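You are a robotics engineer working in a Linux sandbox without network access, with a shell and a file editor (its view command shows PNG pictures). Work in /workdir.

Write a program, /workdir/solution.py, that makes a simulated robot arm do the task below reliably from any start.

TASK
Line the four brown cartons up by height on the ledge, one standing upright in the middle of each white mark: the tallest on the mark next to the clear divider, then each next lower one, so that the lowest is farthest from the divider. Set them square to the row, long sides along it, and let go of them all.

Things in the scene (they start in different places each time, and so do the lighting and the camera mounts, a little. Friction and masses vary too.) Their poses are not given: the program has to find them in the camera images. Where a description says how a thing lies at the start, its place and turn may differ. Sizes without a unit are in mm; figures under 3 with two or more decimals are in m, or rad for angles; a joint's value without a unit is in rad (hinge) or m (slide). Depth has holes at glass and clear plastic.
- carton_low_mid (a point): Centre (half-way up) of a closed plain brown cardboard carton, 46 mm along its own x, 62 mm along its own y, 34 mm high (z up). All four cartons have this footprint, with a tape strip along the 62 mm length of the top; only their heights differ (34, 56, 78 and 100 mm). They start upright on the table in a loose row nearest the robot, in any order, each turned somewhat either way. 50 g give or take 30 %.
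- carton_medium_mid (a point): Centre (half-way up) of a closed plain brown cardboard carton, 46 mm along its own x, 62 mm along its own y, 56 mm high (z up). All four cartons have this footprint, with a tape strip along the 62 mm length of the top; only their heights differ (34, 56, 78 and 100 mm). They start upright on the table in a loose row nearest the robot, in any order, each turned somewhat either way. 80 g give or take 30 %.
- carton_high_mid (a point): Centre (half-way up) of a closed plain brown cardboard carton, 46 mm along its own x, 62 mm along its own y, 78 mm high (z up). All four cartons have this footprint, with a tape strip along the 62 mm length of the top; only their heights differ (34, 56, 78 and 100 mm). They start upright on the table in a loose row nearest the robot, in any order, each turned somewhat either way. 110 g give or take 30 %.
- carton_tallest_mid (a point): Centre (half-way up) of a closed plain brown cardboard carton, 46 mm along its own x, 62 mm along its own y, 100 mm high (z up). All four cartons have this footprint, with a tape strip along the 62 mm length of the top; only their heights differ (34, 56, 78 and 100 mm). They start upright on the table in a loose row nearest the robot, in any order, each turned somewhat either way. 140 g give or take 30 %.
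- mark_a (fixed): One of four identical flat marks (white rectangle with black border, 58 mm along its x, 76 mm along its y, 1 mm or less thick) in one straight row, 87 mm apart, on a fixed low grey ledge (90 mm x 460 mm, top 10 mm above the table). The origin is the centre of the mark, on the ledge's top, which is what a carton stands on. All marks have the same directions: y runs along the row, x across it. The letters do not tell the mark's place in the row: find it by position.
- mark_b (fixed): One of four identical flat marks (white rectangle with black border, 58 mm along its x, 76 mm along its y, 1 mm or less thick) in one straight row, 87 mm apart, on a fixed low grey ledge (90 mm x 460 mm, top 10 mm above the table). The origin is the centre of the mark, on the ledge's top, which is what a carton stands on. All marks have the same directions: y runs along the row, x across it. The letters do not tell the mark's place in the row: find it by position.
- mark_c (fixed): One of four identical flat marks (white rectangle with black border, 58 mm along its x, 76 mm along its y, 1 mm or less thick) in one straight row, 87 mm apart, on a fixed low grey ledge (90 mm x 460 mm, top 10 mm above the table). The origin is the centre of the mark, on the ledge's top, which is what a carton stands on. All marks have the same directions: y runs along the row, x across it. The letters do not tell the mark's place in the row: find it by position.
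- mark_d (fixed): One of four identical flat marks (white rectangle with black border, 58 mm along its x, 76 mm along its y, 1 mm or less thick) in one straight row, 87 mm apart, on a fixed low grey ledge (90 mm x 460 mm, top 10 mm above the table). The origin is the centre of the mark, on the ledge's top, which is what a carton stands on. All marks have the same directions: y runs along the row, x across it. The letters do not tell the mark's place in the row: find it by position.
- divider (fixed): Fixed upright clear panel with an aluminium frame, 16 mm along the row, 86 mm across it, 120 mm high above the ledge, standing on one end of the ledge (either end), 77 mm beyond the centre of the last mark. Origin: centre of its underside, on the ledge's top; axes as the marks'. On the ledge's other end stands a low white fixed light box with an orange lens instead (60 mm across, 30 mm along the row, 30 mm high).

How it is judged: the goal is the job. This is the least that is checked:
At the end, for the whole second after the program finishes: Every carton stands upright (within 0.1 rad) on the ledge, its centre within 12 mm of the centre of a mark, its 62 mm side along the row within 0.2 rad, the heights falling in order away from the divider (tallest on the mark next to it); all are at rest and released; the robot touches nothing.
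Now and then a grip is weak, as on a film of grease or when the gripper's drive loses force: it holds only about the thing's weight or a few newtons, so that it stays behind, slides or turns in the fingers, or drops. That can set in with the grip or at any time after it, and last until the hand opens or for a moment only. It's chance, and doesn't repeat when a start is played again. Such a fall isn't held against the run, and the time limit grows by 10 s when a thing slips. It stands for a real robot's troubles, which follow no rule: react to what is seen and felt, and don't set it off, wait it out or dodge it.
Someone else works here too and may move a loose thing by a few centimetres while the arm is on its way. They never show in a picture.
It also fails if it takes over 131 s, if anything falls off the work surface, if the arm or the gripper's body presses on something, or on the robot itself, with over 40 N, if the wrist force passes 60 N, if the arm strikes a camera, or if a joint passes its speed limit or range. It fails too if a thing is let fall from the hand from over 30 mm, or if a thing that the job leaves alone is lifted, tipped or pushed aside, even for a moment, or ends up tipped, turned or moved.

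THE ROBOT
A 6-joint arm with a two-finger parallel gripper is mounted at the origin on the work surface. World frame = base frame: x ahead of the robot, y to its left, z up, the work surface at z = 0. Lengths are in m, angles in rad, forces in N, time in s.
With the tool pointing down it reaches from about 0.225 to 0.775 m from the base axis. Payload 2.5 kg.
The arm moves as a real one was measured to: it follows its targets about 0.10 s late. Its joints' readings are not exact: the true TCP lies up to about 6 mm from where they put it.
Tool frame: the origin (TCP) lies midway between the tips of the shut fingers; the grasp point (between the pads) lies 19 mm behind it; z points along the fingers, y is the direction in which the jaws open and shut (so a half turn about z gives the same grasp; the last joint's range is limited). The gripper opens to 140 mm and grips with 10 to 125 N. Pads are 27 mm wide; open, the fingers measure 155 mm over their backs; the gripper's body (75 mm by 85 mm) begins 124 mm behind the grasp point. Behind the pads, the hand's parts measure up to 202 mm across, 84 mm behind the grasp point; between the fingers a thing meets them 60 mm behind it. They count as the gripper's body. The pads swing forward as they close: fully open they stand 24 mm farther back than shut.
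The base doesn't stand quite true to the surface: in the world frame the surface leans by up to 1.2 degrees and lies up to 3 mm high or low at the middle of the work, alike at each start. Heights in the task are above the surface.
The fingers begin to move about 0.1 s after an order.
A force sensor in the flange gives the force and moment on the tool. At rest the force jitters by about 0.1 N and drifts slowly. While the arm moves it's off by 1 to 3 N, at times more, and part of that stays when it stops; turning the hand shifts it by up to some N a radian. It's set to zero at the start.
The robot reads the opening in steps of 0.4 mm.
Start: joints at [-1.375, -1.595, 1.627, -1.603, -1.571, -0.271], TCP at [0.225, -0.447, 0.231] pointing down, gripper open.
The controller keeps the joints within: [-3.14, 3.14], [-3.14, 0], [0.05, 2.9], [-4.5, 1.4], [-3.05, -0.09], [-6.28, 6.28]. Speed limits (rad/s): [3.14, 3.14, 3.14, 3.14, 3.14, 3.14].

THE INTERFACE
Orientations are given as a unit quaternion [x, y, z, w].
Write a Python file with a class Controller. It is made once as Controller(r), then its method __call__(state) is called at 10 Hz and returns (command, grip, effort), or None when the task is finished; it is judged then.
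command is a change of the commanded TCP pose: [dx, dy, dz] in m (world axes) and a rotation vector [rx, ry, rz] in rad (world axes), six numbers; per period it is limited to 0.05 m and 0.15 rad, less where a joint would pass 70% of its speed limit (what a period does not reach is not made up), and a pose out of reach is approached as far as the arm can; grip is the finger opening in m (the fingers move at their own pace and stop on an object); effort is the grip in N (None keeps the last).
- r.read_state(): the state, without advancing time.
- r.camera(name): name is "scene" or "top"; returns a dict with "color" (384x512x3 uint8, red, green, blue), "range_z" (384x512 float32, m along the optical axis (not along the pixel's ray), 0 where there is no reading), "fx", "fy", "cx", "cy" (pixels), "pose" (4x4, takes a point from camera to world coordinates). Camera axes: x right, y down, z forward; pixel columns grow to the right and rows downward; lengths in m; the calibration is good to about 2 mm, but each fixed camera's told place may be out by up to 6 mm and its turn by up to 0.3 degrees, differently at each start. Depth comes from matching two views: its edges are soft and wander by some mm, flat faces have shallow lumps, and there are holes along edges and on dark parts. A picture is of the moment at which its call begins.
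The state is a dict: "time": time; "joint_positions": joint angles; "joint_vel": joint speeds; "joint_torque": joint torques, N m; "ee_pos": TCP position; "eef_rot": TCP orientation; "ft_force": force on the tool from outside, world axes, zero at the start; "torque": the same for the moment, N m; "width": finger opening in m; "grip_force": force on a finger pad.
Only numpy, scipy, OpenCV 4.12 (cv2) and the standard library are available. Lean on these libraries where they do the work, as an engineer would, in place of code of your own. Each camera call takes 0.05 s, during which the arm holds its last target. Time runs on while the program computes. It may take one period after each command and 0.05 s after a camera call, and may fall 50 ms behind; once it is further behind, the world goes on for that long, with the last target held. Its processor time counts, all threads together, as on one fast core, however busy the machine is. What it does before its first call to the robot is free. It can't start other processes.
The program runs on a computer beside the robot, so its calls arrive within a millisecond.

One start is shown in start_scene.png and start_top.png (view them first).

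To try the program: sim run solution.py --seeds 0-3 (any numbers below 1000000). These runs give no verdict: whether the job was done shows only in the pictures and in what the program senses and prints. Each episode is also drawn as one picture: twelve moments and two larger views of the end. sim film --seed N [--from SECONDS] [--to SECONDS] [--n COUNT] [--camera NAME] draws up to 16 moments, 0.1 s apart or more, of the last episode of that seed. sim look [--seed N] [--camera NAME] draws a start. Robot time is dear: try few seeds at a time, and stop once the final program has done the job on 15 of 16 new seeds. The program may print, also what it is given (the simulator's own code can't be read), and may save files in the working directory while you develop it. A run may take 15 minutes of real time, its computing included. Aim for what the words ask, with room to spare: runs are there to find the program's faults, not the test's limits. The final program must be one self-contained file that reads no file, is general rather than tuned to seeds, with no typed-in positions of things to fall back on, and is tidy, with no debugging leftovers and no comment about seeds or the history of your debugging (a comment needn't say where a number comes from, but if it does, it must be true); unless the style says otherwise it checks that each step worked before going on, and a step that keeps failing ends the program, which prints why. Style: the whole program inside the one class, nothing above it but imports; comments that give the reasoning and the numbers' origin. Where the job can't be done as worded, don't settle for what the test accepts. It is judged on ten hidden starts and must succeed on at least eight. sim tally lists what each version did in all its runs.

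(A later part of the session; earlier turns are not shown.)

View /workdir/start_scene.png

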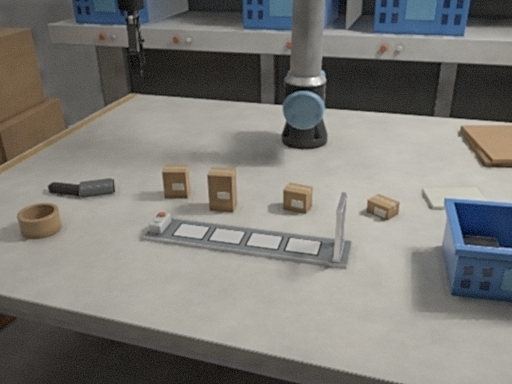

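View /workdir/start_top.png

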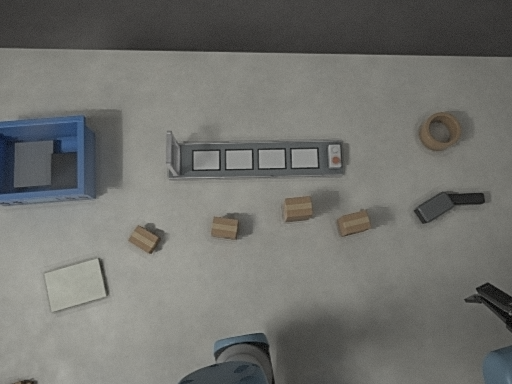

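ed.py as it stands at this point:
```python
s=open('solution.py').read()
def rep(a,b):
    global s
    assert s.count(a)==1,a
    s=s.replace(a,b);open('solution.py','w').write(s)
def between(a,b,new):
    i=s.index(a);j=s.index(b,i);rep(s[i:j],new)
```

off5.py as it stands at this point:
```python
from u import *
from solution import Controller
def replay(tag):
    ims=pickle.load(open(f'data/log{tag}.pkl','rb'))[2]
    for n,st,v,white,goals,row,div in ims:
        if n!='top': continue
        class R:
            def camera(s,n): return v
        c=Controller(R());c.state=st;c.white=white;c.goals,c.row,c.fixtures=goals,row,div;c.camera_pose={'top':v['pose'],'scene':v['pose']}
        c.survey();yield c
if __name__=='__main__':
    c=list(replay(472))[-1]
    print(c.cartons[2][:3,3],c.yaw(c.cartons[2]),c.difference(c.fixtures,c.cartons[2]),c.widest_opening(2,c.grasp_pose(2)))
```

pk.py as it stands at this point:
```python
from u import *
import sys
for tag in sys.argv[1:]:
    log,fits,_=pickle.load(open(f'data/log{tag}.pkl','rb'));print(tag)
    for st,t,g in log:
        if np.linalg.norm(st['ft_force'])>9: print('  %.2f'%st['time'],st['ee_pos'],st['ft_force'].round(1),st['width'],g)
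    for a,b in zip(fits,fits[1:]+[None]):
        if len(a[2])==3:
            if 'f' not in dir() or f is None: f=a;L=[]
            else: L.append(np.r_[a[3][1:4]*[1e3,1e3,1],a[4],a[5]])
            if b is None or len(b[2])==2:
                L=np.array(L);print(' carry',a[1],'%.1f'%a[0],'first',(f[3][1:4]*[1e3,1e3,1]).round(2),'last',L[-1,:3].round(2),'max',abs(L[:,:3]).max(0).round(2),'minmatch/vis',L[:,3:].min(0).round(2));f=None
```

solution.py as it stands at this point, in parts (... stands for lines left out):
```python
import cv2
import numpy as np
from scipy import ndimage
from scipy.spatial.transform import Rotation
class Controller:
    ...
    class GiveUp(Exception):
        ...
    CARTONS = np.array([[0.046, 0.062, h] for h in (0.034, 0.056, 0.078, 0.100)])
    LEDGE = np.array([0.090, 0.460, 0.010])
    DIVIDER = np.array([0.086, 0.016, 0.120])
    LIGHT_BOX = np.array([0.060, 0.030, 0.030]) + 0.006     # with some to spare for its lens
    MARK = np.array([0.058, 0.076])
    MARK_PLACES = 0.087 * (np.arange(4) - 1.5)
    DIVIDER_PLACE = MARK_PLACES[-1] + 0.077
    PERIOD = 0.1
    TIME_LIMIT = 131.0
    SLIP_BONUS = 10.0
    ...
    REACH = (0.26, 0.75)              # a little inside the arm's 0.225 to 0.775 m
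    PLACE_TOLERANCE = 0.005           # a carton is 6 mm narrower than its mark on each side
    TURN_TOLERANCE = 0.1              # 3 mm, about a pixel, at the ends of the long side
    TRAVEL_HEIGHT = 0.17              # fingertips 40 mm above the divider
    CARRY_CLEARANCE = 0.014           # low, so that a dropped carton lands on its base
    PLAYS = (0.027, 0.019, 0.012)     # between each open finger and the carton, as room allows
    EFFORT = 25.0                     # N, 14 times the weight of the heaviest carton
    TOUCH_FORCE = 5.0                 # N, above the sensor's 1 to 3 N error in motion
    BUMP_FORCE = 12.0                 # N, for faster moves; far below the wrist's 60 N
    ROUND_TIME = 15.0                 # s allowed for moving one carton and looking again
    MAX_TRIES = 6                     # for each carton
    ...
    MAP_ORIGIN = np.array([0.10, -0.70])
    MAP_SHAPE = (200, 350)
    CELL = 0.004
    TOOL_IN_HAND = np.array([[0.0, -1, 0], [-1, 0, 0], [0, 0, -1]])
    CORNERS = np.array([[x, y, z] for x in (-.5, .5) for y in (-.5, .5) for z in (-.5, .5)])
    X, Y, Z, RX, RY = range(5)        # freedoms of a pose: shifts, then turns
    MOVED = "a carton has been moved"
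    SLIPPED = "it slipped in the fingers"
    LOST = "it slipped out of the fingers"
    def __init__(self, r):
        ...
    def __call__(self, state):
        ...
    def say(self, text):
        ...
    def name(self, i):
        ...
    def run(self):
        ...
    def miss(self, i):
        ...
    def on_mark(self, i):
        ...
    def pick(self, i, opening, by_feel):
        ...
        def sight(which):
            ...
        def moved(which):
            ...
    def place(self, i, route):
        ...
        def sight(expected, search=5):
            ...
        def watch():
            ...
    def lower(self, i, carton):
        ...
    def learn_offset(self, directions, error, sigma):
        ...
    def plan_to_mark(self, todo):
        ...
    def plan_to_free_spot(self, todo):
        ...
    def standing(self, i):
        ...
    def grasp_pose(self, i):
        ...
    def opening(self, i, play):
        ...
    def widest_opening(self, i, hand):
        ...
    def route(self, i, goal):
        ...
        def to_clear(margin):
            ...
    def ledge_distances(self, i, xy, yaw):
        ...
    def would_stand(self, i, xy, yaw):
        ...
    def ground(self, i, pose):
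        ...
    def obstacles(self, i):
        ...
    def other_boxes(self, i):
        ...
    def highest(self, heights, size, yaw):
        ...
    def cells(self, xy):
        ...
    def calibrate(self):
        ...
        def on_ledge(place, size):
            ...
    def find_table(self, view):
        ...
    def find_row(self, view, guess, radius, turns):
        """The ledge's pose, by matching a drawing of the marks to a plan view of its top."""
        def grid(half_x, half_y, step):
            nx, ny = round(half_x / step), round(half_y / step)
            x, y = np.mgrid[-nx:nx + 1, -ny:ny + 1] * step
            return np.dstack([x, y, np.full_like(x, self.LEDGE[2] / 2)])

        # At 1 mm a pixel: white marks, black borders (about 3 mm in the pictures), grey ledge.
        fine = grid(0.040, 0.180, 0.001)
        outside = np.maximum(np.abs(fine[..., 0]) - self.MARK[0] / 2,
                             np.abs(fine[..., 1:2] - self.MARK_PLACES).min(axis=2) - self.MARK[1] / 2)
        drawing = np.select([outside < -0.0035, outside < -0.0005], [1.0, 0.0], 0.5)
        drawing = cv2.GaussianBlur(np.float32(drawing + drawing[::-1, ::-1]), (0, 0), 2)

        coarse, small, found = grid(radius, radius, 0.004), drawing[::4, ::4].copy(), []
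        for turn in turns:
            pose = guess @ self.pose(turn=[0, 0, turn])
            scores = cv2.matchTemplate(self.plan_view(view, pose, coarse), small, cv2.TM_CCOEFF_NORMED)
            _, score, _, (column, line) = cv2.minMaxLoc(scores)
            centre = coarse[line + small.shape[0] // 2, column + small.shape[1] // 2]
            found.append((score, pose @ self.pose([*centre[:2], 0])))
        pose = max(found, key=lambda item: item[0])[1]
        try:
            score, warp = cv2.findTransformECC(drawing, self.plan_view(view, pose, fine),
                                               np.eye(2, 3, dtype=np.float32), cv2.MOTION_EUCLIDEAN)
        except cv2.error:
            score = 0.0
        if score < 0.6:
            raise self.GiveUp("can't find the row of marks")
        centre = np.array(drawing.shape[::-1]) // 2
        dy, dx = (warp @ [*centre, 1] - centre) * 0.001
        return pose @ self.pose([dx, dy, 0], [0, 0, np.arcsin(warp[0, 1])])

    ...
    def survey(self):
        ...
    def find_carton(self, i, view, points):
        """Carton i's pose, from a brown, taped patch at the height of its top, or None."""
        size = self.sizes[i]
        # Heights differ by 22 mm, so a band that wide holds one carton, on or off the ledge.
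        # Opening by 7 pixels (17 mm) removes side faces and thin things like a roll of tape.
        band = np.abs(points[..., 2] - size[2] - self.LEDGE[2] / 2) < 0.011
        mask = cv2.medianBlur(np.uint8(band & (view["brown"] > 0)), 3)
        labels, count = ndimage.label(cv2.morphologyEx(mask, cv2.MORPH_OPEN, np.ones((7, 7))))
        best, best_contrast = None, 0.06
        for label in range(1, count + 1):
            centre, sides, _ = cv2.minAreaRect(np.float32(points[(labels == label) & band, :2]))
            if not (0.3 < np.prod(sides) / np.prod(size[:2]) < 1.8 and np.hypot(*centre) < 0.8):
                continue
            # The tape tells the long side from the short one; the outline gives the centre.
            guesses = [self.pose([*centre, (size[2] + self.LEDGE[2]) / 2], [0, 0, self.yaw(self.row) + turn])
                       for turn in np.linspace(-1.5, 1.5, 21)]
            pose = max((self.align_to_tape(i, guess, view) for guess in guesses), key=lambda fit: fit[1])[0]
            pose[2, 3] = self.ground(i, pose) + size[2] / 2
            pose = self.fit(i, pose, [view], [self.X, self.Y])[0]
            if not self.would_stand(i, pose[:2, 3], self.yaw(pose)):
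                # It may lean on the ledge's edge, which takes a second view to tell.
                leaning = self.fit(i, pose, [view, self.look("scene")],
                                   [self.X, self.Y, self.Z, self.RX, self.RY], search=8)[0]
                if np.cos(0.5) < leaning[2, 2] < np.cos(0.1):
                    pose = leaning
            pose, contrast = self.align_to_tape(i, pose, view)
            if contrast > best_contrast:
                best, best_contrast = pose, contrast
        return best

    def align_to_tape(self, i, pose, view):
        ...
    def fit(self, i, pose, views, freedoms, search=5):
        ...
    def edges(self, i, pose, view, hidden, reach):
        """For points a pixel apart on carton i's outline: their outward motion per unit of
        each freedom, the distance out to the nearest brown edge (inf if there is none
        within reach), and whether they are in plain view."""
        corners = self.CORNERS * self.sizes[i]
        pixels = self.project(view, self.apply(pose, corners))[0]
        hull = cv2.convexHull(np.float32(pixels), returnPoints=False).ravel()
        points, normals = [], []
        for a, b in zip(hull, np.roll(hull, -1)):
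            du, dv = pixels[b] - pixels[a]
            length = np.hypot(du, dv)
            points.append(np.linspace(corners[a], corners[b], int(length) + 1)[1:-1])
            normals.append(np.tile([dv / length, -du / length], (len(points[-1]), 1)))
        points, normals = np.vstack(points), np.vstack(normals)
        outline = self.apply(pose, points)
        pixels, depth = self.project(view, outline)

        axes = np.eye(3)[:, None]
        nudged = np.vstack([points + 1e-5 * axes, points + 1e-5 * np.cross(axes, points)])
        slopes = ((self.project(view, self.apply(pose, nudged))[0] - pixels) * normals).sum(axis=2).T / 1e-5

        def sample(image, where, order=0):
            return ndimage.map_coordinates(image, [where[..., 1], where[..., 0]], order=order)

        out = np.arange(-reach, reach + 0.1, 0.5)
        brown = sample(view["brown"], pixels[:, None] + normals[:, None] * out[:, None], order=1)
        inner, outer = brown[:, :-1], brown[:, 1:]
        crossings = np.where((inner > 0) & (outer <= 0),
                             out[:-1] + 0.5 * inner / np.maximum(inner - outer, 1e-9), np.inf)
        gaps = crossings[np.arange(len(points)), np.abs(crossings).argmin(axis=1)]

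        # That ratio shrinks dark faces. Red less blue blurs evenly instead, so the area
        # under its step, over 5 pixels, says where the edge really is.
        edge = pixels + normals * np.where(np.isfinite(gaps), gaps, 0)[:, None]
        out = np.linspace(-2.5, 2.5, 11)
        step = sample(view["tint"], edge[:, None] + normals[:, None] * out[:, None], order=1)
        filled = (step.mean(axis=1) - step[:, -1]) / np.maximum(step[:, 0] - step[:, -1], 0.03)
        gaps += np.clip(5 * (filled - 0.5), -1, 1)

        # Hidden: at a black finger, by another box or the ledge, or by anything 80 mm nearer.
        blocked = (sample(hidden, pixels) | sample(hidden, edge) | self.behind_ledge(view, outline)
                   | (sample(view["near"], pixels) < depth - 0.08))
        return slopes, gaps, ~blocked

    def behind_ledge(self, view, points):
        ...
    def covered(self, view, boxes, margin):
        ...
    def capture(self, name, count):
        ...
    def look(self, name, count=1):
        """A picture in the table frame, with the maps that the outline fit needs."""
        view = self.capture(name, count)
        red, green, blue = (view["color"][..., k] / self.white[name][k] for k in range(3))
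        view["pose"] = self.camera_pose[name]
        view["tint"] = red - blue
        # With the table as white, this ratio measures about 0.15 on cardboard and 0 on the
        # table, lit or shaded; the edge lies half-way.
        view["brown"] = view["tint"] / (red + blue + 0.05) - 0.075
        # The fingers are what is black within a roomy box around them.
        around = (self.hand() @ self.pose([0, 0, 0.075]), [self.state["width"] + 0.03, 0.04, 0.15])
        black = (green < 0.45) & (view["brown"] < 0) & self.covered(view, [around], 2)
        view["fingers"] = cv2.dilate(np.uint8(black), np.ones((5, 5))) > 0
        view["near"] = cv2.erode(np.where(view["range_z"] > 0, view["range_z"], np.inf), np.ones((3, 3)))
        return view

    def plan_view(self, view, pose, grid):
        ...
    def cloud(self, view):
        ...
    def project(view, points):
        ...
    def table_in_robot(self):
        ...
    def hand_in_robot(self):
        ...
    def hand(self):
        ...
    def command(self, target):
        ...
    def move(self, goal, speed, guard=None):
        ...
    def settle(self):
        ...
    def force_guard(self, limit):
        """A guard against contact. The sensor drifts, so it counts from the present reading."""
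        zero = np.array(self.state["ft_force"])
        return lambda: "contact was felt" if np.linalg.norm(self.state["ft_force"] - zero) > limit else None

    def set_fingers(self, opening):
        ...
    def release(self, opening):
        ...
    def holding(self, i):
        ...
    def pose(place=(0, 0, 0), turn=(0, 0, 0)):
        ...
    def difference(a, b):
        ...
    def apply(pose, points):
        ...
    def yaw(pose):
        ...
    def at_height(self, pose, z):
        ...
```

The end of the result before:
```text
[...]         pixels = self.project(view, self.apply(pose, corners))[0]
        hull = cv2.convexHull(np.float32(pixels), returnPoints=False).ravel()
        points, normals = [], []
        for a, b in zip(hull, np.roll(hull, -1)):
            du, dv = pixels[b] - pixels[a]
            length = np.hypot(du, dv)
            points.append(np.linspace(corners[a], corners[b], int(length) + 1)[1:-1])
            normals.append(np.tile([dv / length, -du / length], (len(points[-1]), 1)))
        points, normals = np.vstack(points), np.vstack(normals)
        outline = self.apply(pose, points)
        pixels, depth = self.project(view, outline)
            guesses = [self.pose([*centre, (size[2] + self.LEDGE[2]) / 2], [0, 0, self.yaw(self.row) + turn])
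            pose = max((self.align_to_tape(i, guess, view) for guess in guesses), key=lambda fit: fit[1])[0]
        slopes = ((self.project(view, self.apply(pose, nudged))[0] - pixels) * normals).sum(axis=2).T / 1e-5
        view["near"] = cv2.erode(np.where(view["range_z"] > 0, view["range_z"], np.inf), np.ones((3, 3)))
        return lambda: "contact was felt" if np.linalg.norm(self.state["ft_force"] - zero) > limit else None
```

```bash
cd /workdir; python3 - <<'E'
from ed import *
between("        # With the table as white","        # The fingers are what","""        # With the table as white, this ratio measures 0.09 to 0.26 on cardboard, depending on
        # the light, and about 0 on the table, lit or shaded. So "brown" is positive on cardboard.
        view["brown"] = view["tint"] / (red + blue + 0.05) - 0.06
""")
rep('band & (view["brown"] > 0)','band & (view["brown"] > -0.02)')
rep("        best, best_contrast = None, 0.06\n","        best, best_contrast = None, 0.05      # the tape measures 0.12 or more\n")
between("            guesses = [self.pose(","            pose[2, 3] = self.ground(i, pose)","""            place = [*centre, (size[2] + self.LEDGE[2]) / 2]
            fits = [self.align_to_tape(i, self.pose(place, [0, 0, yaw]), view)
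                    for yaw in self.yaw(self.row) + np.linspace(-1.5, 1.5, 21)]
            pose = max(fits, key=lambda fit: fit[1])[0]
""")
rep("""            if contrast > best_contrast:
""","""            # Most of the top must lie in the band, or it is just a lump in another's depth.
            middle = np.linalg.norm(points[..., :2] - pose[:2, 3], axis=-1) < 0.018
            if contrast > best_contrast and band[middle].sum() > middle.sum() / 2:
""")
rep("""        slopes = ((self.project(view, self.apply(pose, nudged))[0] - pixels) * normals).sum(axis=2).T / 1e-5
""","""        motion = self.project(view, self.apply(pose, nudged))[0] - pixels
        slopes = (motion * normals).sum(axis=2).T / 1e-5
""")
rep("""        view["near"] = cv2.erode(np.where(view["range_z"] > 0, view["range_z"], np.inf), np.ones((3, 3)))
""","""        depth = np.where(view["range_z"] > 0, view["range_z"], np.inf)
        view["near"] = cv2.erode(depth, np.ones((3, 3)))
""")
rep("""        return lambda: "contact was felt" if np.linalg.norm(self.state["ft_force"] - zero) > limit else None
""","""
        def guard():
            return "contact was felt" if np.linalg.norm(self.state["ft_force"] - zero) > limit else None

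        return guard
""")
rep("np.float32(drawing + drawing[::-1, ::-1])","np.float32(drawing + drawing[::-1, ::-1]) / 2")
rep("        drawing = cv2.GaussianBlur(","        # Averaged with its half turn, so that rounding to pixels can't shift its centre.\n        drawing = cv2.GaussianBlur(")
E
cat > off7.py <<'E'
from off5 import *
E=[];F=[]
for tag in(472,1716,7355,2137,3089,3023,2156,3654,6329,3504,3769):
    try:
      for c in replay(tag):
        P=c.cloud(c.look('top'))
        for i,p in c.cartons.items():
            m=np.linalg.norm(P[...,:2]-p[:2,3],axis=-1)<.018
            if p[2,2]>.999:E.append((np.median(P[m,2])-p[2,3]-c.sizes[i,2]/2,i,c.ground(i,p)));F.append((abs(P[m,2]-c.sizes[i,2]-.005)<.011).mean())
    except Exception as e: print(tag,repr(e))
E=np.array(E);print(len(E),min(F))
for g in(0,.01): print(g,np.percentile(E[E[:,2]==g,0]*1e3,[0,5,50,95,100]))
E
python3 off7.py
```

```text
472 ValueError('operands could not be broadcast together with shapes (4,4) (0,) ')
1716 ValueError('operands could not be broadcast together with shapes (4,4) (0,) ')
7355 ValueError('operands could not be broadcast together with shapes (4,4) (0,) ')
2137 ValueError('operands could not be broadcast together with shapes (4,4) (0,) ')
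3089 ValueError('operands could not be broadcast together with shapes (4,4) (0,) ')
3023 ValueError('operands could not be broadcast together with shapes (4,4) (0,) ')
2156 ValueError('operands could not be broadcast together with shapes (4,4) (0,) ')
3654 ValueError('operands could not be broadcast together with shapes (4,4) (0,) ')
95 0.9226190476190477
0 [-2.7002 -1.5878 -0.2289  1.3594  2.0409]
0.01 [-2.2366 -1.3552 -0.0959  1.0903  1.5007]
```

```bash
cd /workdir; sim run solution.py --seeds 100-107
```

```text
seed 100: ran (67.07 s, 1.32 s of it while the program computed)
  peaks (forces smoothed over 0.04 s; joint_speed as a share of its limit): {'wrist_N': 11.85, 'joint_speed': 0.63}
  printed:
    [ 11.2 s] the 34 mm carton: set down
    [ 22.0 s] the 34 mm carton: set down
    [ 34.5 s] the 56 mm carton: set down
    [ 48.5 s] the 78 mm carton: set down
    [ 62.5 s] the 100 mm carton: set down
    [ 65.5 s] done: all cartons seen within 4.3 mm of their marks
seed 101: ran (57.08 s, 1.33 s of it while the program computed)
  peaks (forces smoothed over 0.04 s; joint_speed as a share of its limit): {'wrist_N': 6.22, 'joint_speed': 0.66}
  printed:
    [ 12.2 s] the 34 mm carton: no touch-down was felt
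    [ 26.9 s] the 56 mm carton: no touch-down was felt
    [ 39.5 s] the 100 mm carton: set down
    [ 52.9 s] the 78 mm carton: set down
    [ 55.5 s] done: all cartons seen within 3.4 mm of their marks
seed 102: ran (61.01 s, 1.21 s of it while the program computed)
  peaks (forces smoothed over 0.04 s; joint_speed as a share of its limit): {'wrist_N': 14.19, 'joint_speed': 0.66}; upsets: ['carton_low was moved 26 mm at 1.7 s']
  printed:
    [  2.3 s] the 34 mm carton: a carton has been moved
    [ 16.3 s] the 34 mm carton: set down
    [ 29.8 s] the 56 mm carton: set down
    [ 42.3 s] the 78 mm carton: set down
    [ 57.2 s] the 100 mm carton: set down
    [ 59.5 s] done: all cartons seen within 3.7 mm of their marks
seed 103: ran (59.97 s, 1.27 s of it while the program computed)
  peaks (forces smoothed over 0.04 s; joint_speed as a share of its limit): {'wrist_N': 7.86, 'joint_speed': 0.6}; upsets: ['carton_low was moved 18 mm at 1.8 s']
  printed:
    [  2.5 s] the 34 mm carton: a carton has been moved
    [ 14.3 s] the 34 mm carton: set down
    [ 28.4 s] the 56 mm carton: set down
    [ 42.4 s] the 78 mm carton: set down
    [ 55.6 s] the 100 mm carton: set down
    [ 58.4 s] done: all cartons seen within 1.9 mm of their marks
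seed 104: ran (58.33 s, 1.02 s of it while the program computed)
  peaks (forces smoothed over 0.04 s; joint_speed as a share of its limit): {'wrist_N': 11.28, 'joint_speed': 0.6}
  printed:
    [ 10.7 s] the 34 mm carton: set down
    [ 23.9 s] the 56 mm carton: set down
    [ 38.5 s] the 78 mm carton: set down
    [ 54.4 s] the 100 mm carton: set down
    [ 56.8 s] done: all cartons seen within 3.0 mm of their marks
seed 105: ran (71.25 s, 1.2 s of it while the program computed)
  peaks (forces smoothed over 0.04 s; joint_speed as a share of its limit): {'wrist_N': 10.36, 'joint_speed': 0.63}; upsets: ['carton_low was moved 29 mm at 2.2 s']
  printed:
    [  2.7 s] the 34 mm carton: a carton has been moved
    [ 15.1 s] the 34 mm carton: set down
    [ 28.8 s] the 56 mm carton: set down
    [ 41.7 s] the 78 mm carton: it slipped in the fingers
    [ 53.7 s] the 78 mm carton: set down
    [ 67.3 s] the 100 mm carton: set down
    [ 69.8 s] done: all cartons seen within 1.8 mm of their marks
seed 106: ran (69.05 s, 1.45 s of it while the program computed)
  peaks (forces smoothed over 0.04 s; joint_speed as a share of its limit): {'wrist_N': 12.81, 'joint_speed': 0.63}
  printed:
    [ 11.0 s] the 34 mm carton: set down
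    [ 25.4 s] the 56 mm carton: set down
    [ 35.9 s] the 78 mm carton: it slipped in the fingers
    [ 49.7 s] the 78 mm carton: set down
    [ 65.1 s] the 100 mm carton: set down
    [ 67.5 s] done: all cartons seen within 1.5 mm of their marks
seed 107: ran (40.34 s, 0.99 s of it while the program computed)
  peaks (forces smoothed over 0.04 s; joint_speed as a share of its limit): {'wrist_N': 9.24, 'joint_speed': 0.64}
  printed:
    /workdir/solution.py:600: RuntimeWarning: invalid value encountered in scalar divide
      return pose, across[13:22].mean() / max(across[:7].mean(), across[-7:].mean()) - 1
    [ 11.2 s] the 34 mm carton: set down
    [ 23.4 s] the 56 mm carton: set down
    [ 36.1 s] the 78 mm carton: set down
    [ 38.8 s] giving up: each remaining carton has no room for the fingers or a blocked mark
seed 100 drawn, picture: /workdir/pics/film_66_100.png
seed 101 drawn, picture: /workdir/pics/film_66_101.png
seed 102 drawn, picture: /workdir/pics/film_66_102.png
seed 103 drawn, picture: /workdir/pics/film_66_103.png
seed 104 drawn, picture: /workdir/pics/film_66_104.png
seed 105 drawn, picture: /workdir/pics/film_66_105.png
seed 106 drawn, picture: /workdir/pics/film_66_106.png
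seed 107 drawn, picture: /workdir/pics/film_66_107.png
8 run
```

View /workdir/pics/film_66_107.png

```bash
cd /workdir; cat solution.py tail.txt > dev.py; sim run dev.py --seeds 107 | grep -v learn;  sim run dev.py --seeds 101 | grep -v learn
```

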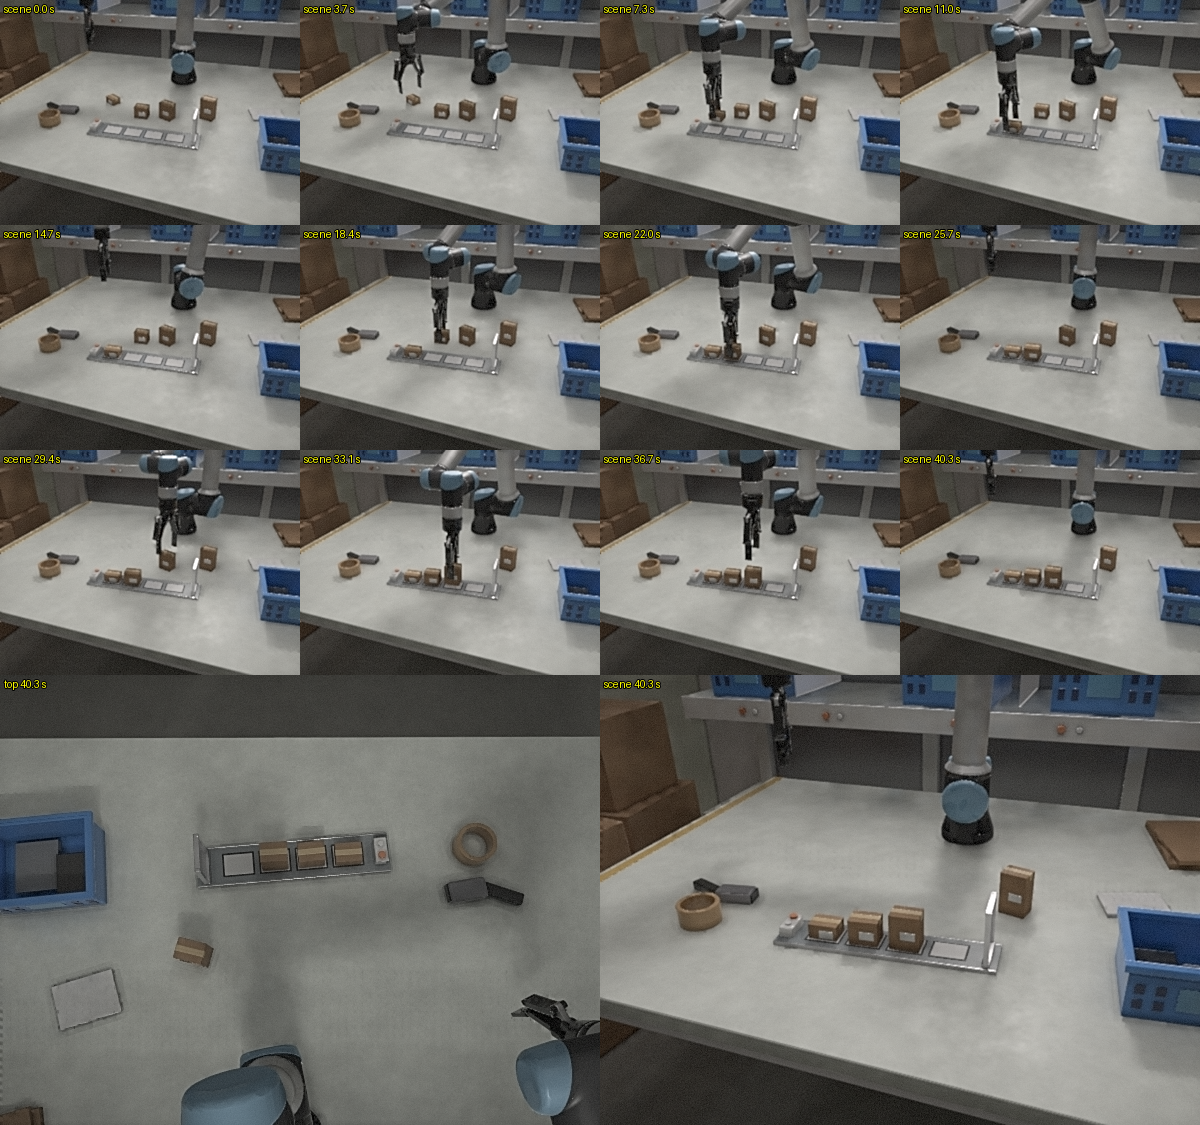

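```text
seed 107: ran (63.13 s, 1.23 s of it while the program computed)
  peaks (forces smoothed over 0.04 s; joint_speed as a share of its limit): {'wrist_N': 9.04, 'joint_speed': 0.65}
  printed:
       survey {}
    tag 1632
    [ 10.5 s] the 34 mm carton: set down
       survey {0: ([-2.6, -1.6], [-0.0])}
    [ 22.8 s] the 56 mm carton: set down
       survey {0: ([-2.7, -1.5], [-0.01]), 1: ([0.2, -0.1], [0.03])}
    [ 32.7 s] the 78 mm carton: the grip has lost its force
       survey {0: ([-2.6, -1.5], [-0.01]), 1: ([0.2, -0.1], [0.03])}
    [ 45.3 s] the 78 mm carton: set down
       survey {0: ([-2.7, -1.5], [-0.01]), 1: ([0.3, 0.1], [0.02]), 2: ([-0.3, 0.2], [-0.01])}
    [ 58.8 s] the 100 mm carton: set down
       survey {0: ([-2.6, -1.6], [-0.02]), 1: ([0.2, 0.2], [0.03]), 2: ([-0.2, 0.3], [-0.01]), 3: ([0.5, -0.1], [-0.01])}
    [ 61.5 s] done: all cartons seen within 3.0 mm of their marks
seed 107 drawn, picture: /workdir/pics/film_67_107.png
1 run
seed 101: ran (64.97 s, 1.22 s of it while the program computed)
  peaks (forces smoothed over 0.04 s; joint_speed as a share of its limit): {'wrist_N': 13.47, 'joint_speed': 0.67}
  printed:
       survey {}
    tag 627
    [ 11.5 s] the 34 mm carton: set down
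       survey {0: ([0.5, 2.1], [-0.04])}
    [ 25.4 s] the 56 mm carton: set down
       survey {0: ([0.5, 1.8], [-0.03]), 1: ([-0.2, 2.5], [-0.04])}
    [ 35.4 s] the 100 mm carton: it slipped in the fingers
       survey {0: ([0.4, 1.8], [-0.04]), 1: ([-0.3, 2.6], [-0.02])}
    [ 47.5 s] the 100 mm carton: set down
       survey {0: ([0.5, 1.9], [-0.03]), 1: ([-0.3, 2.5], [-0.02]), 3: ([-1.8, 0.7], [-0.02])}
    [ 60.8 s] the 78 mm carton: set down
       survey {0: ([0.5, 1.8], [-0.03]), 1: ([-0.2, 2.2], [-0.04]), 2: ([-0.4, 2.6], [-0.01]), 3: ([-1.8, 0.9], [-0.01])}
    [ 63.4 s] done: all cartons seen within 2.7 mm of their marks
seed 101 drawn, picture: /workdir/pics/film_68_101.png
1 run
```

```bash
cd /workdir; cat > off8.py <<'E'
from off5 import *
from scipy import ndimage
T=[]
for tag in(1632,627,6329,3504,3769):
    A=None;L=[]
    for c in replay(tag):
        A=c.clutter if A is None else np.maximum(A,c.clutter)
        L.append(round(1e3*max(c.highest(c.clutter,(.05,.066),c.yaw(c.row))[c.cells(g[:2,3])] for g in c.goals)))
        v=c.look('top');m=min(c.fit(i,c.cartons[i],[v],[0,1])[1] for i in range(4));L.append('m%.2f'%m)
    print(tag,L)
    im=cv2.applyColorMap(np.uint8(np.clip(A/.06,0,1)*255),cv2.COLORMAP_TURBO)
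    for g in c.goals: im[c.cells(g[:2,3])]=255
    T.append(cv2.resize(im[170:40:-1,::-1],None,fx=2.7,fy=2.7,interpolation=0))
cv2.imwrite('a.png',np.vstack([np.hstack(T[:2]),np.hstack(T[2:4]),np.hstack([T[4],T[4]*0])]))
for tag in(627,1632,7355,3089,1716,3023):
    log=pickle.load(open(f'data/log{tag}.pkl','rb'))[0];o=[];top=0
    for (s,t,g),(s2,t2,g2) in zip(log,log[1:]):
        if g==0 and np.linalg.norm((s2['ee_pos']-s['ee_pos'])[:2])>.001: top=s2['ee_pos'][2]
        if g==0 and g2>0:o.append(round((top-s2['ee_pos'][2])*1e3,1))
    print(tag,np.array(o))
E
python3 off8.py
```

View /workdir/a.png

```text
1632 [0, 'm1.00', 0, 'm1.00', 0, 'm1.00', 0, 'm1.00', 0, 'm0.99', 0, 'm1.00']
627 [0, 'm1.00', 0, 'm0.97', 0, 'm0.93', 0, 'm0.91', 0, 'm0.93', 0, 'm0.87']
6329 [0, 'm1.00', 0, 'm1.00', 0, 'm1.00', 0, 'm1.00', 0, 'm1.00', 0, 'm1.00', 0, 'm1.00']
3504 [0, 'm1.00', 0, 'm1.00', 0, 'm1.00', 0, 'm0.94', 0, 'm0.94', 0, 'm0.94', 0, 'm0.95', 0, 'm0.92', 0, 'm0.90']
3769 [0, 'm1.00', 0, 'm1.00', 0, 'm1.00', 0, 'm1.00', 0, 'm1.00', 0, 'm0.93', 0, 'm0.93', 0, 'm0.85']
627 [ 14.7  13.9 -14.1  14.4  14.6]
1632 [10.6 14.3 16.4 14.3 14.6]
7355 [14.3 13.6 15.  16. ]
3089 [15.5 15.  15.  14.5]
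1716 [14.8 13.7 14.9 14.5]
3023 [15.  15.  14.9 14.8]
```

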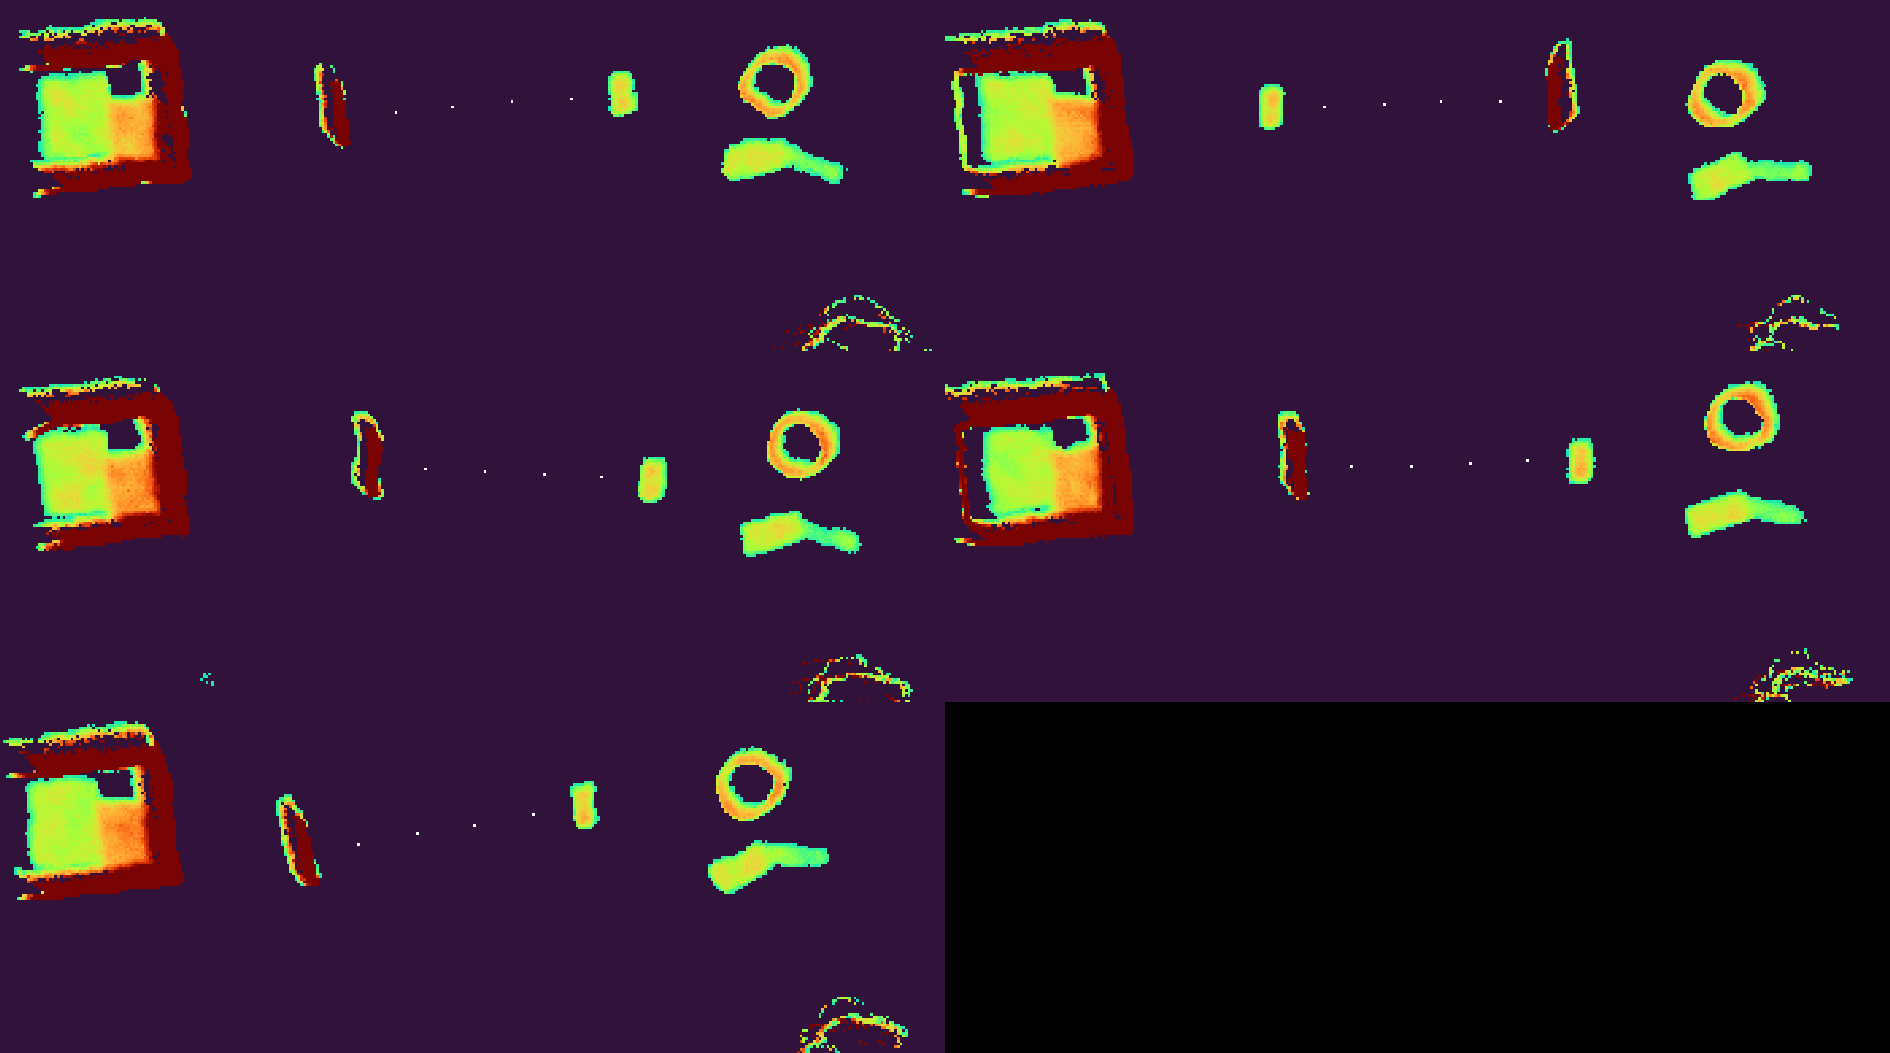

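```bash
cd /workdir; cat > off9.py <<'E'
from off5 import *
from scipy import ndimage
for tag in(1632,627,3504):
  for c in replay(tag):
    v=c.look('top');P=c.cloud(v)
    for i in range(4):
        band=abs(P[...,2]-c.sizes[i,2]-.005)<.011
        m=cv2.medianBlur(np.uint8(band&(v['brown']>-.02)),3);L,n=ndimage.label(cv2.morphologyEx(m,cv2.MORPH_OPEN,np.ones((7,7))))
        for l in range(1,n+1):
            ce,si,_=cv2.minAreaRect(np.float32(P[(L==l)&band,:2]))
            if np.linalg.norm(ce-c.cartons[i][:2,3])>.02: print(tag,i,np.round(ce,3),np.round(si,3),round(np.prod(si)/.046/.062,2),np.median(P[L==l,2]).round(3))
    if tag==1632: print('  ',[(c.widest_opening(i,c.grasp_pose(i)),c.highest(c.obstacles(i),c.sizes[i,:2]+.004,c.yaw(c.row))[c.cells(c.goals[i][:2,3])].item().__round__(3)) for i in range(4)])
E
python3 off9.py; sim film --seed 107 --from 48 --to 48.1 --n 1 --camera top
```

```text
1632 0 [0.055 0.573] [0.042 0.021] 0.31 0.031
   [(np.float64(0.1), 0.01), (np.float64(0.1), 0.01), (np.float64(0.1), 0.01), (np.float64(0.1), 0.01)]
1632 0 [0.055 0.575] [0.021 0.044] 0.32 0.032
   [(np.float64(0.1), 0.01), (np.float64(0.1), 0.01), (np.float64(0.1), 0.01), (np.float64(0.1), 0.01)]
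1632 0 [0.054 0.576] [0.043 0.019] 0.28 0.031
   [(np.float64(0.1), 0.01), (np.float64(0.1), 0.01), (np.float64(0.1), 0.01), (np.float64(0.1), 0.01)]
1632 0 [0.053 0.575] [0.043 0.017] 0.25 0.031
   [(np.float64(0.1), 0.01), (np.float64(0.1), 0.01), (np.float64(0.1), 0.01), (np.float64(0.1), 0.01)]
1632 0 [0.055 0.576] [0.021 0.042] 0.3 0.031
   [(np.float64(0.1), 0.01), (np.float64(0.1), 0.01), (np.float64(0.1), 0.01), (np.float64(0.1), 0.01)]
1632 0 [0.054 0.575] [0.046 0.019] 0.31 0.031
   [(np.float64(0.1), 0.01), (np.float64(0.1), 0.01), (np.float64(0.1), 0.01), (np.float64(0.1), 0.01)]
627 0 [ 0.643 -0.495] [0.031 0.021] 0.23 0.037
627 0 [0.058 0.579] [0.016 0.023] 0.13 0.03
627 0 [0.043 0.609] [0.01  0.008] 0.03 0.029
627 0 [ 0.651 -0.491] [0.053 0.027] 0.49 0.039
627 0 [0.051 0.576] [0.026 0.04 ] 0.36 0.03
627 0 [ 0.64  -0.493] [0.022 0.039] 0.3 0.038
627 0 [0.056 0.582] [0.017 0.021] 0.12 0.03
627 0 [ 0.638 -0.495] [0.018 0.03 ] 0.19 0.039
627 0 [0.055 0.584] [0.014 0.02 ] 0.1 0.03
3504 0 [0.042 0.585] [0.033 0.074] 0.84 0.031
3504 0 [ 0.715 -0.502] [0.04  0.027] 0.38 0.039
3504 0 [0.043 0.585] [0.035 0.073] 0.9 0.03
3504 0 [0.039 0.584] [0.028 0.075] 0.75 0.031
3504 0 [ 0.705 -0.509] [0.019 0.024] 0.17 0.042
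3504 0 [0.041 0.585] [0.03  0.073] 0.77 0.031
3504 0 [0.043 0.585] [0.035 0.073] 0.9 0.031
3504 0 [0.042 0.584] [0.033 0.075] 0.86 0.031
3504 0 [0.04  0.585] [0.03  0.077] 0.82 0.03
3504 0 [0.037 0.585] [0.024 0.073] 0.6 0.03
3504 0 [0.041 0.586] [0.033 0.072] 0.82 0.031
picture: /workdir/pics/part_0_107.png
```

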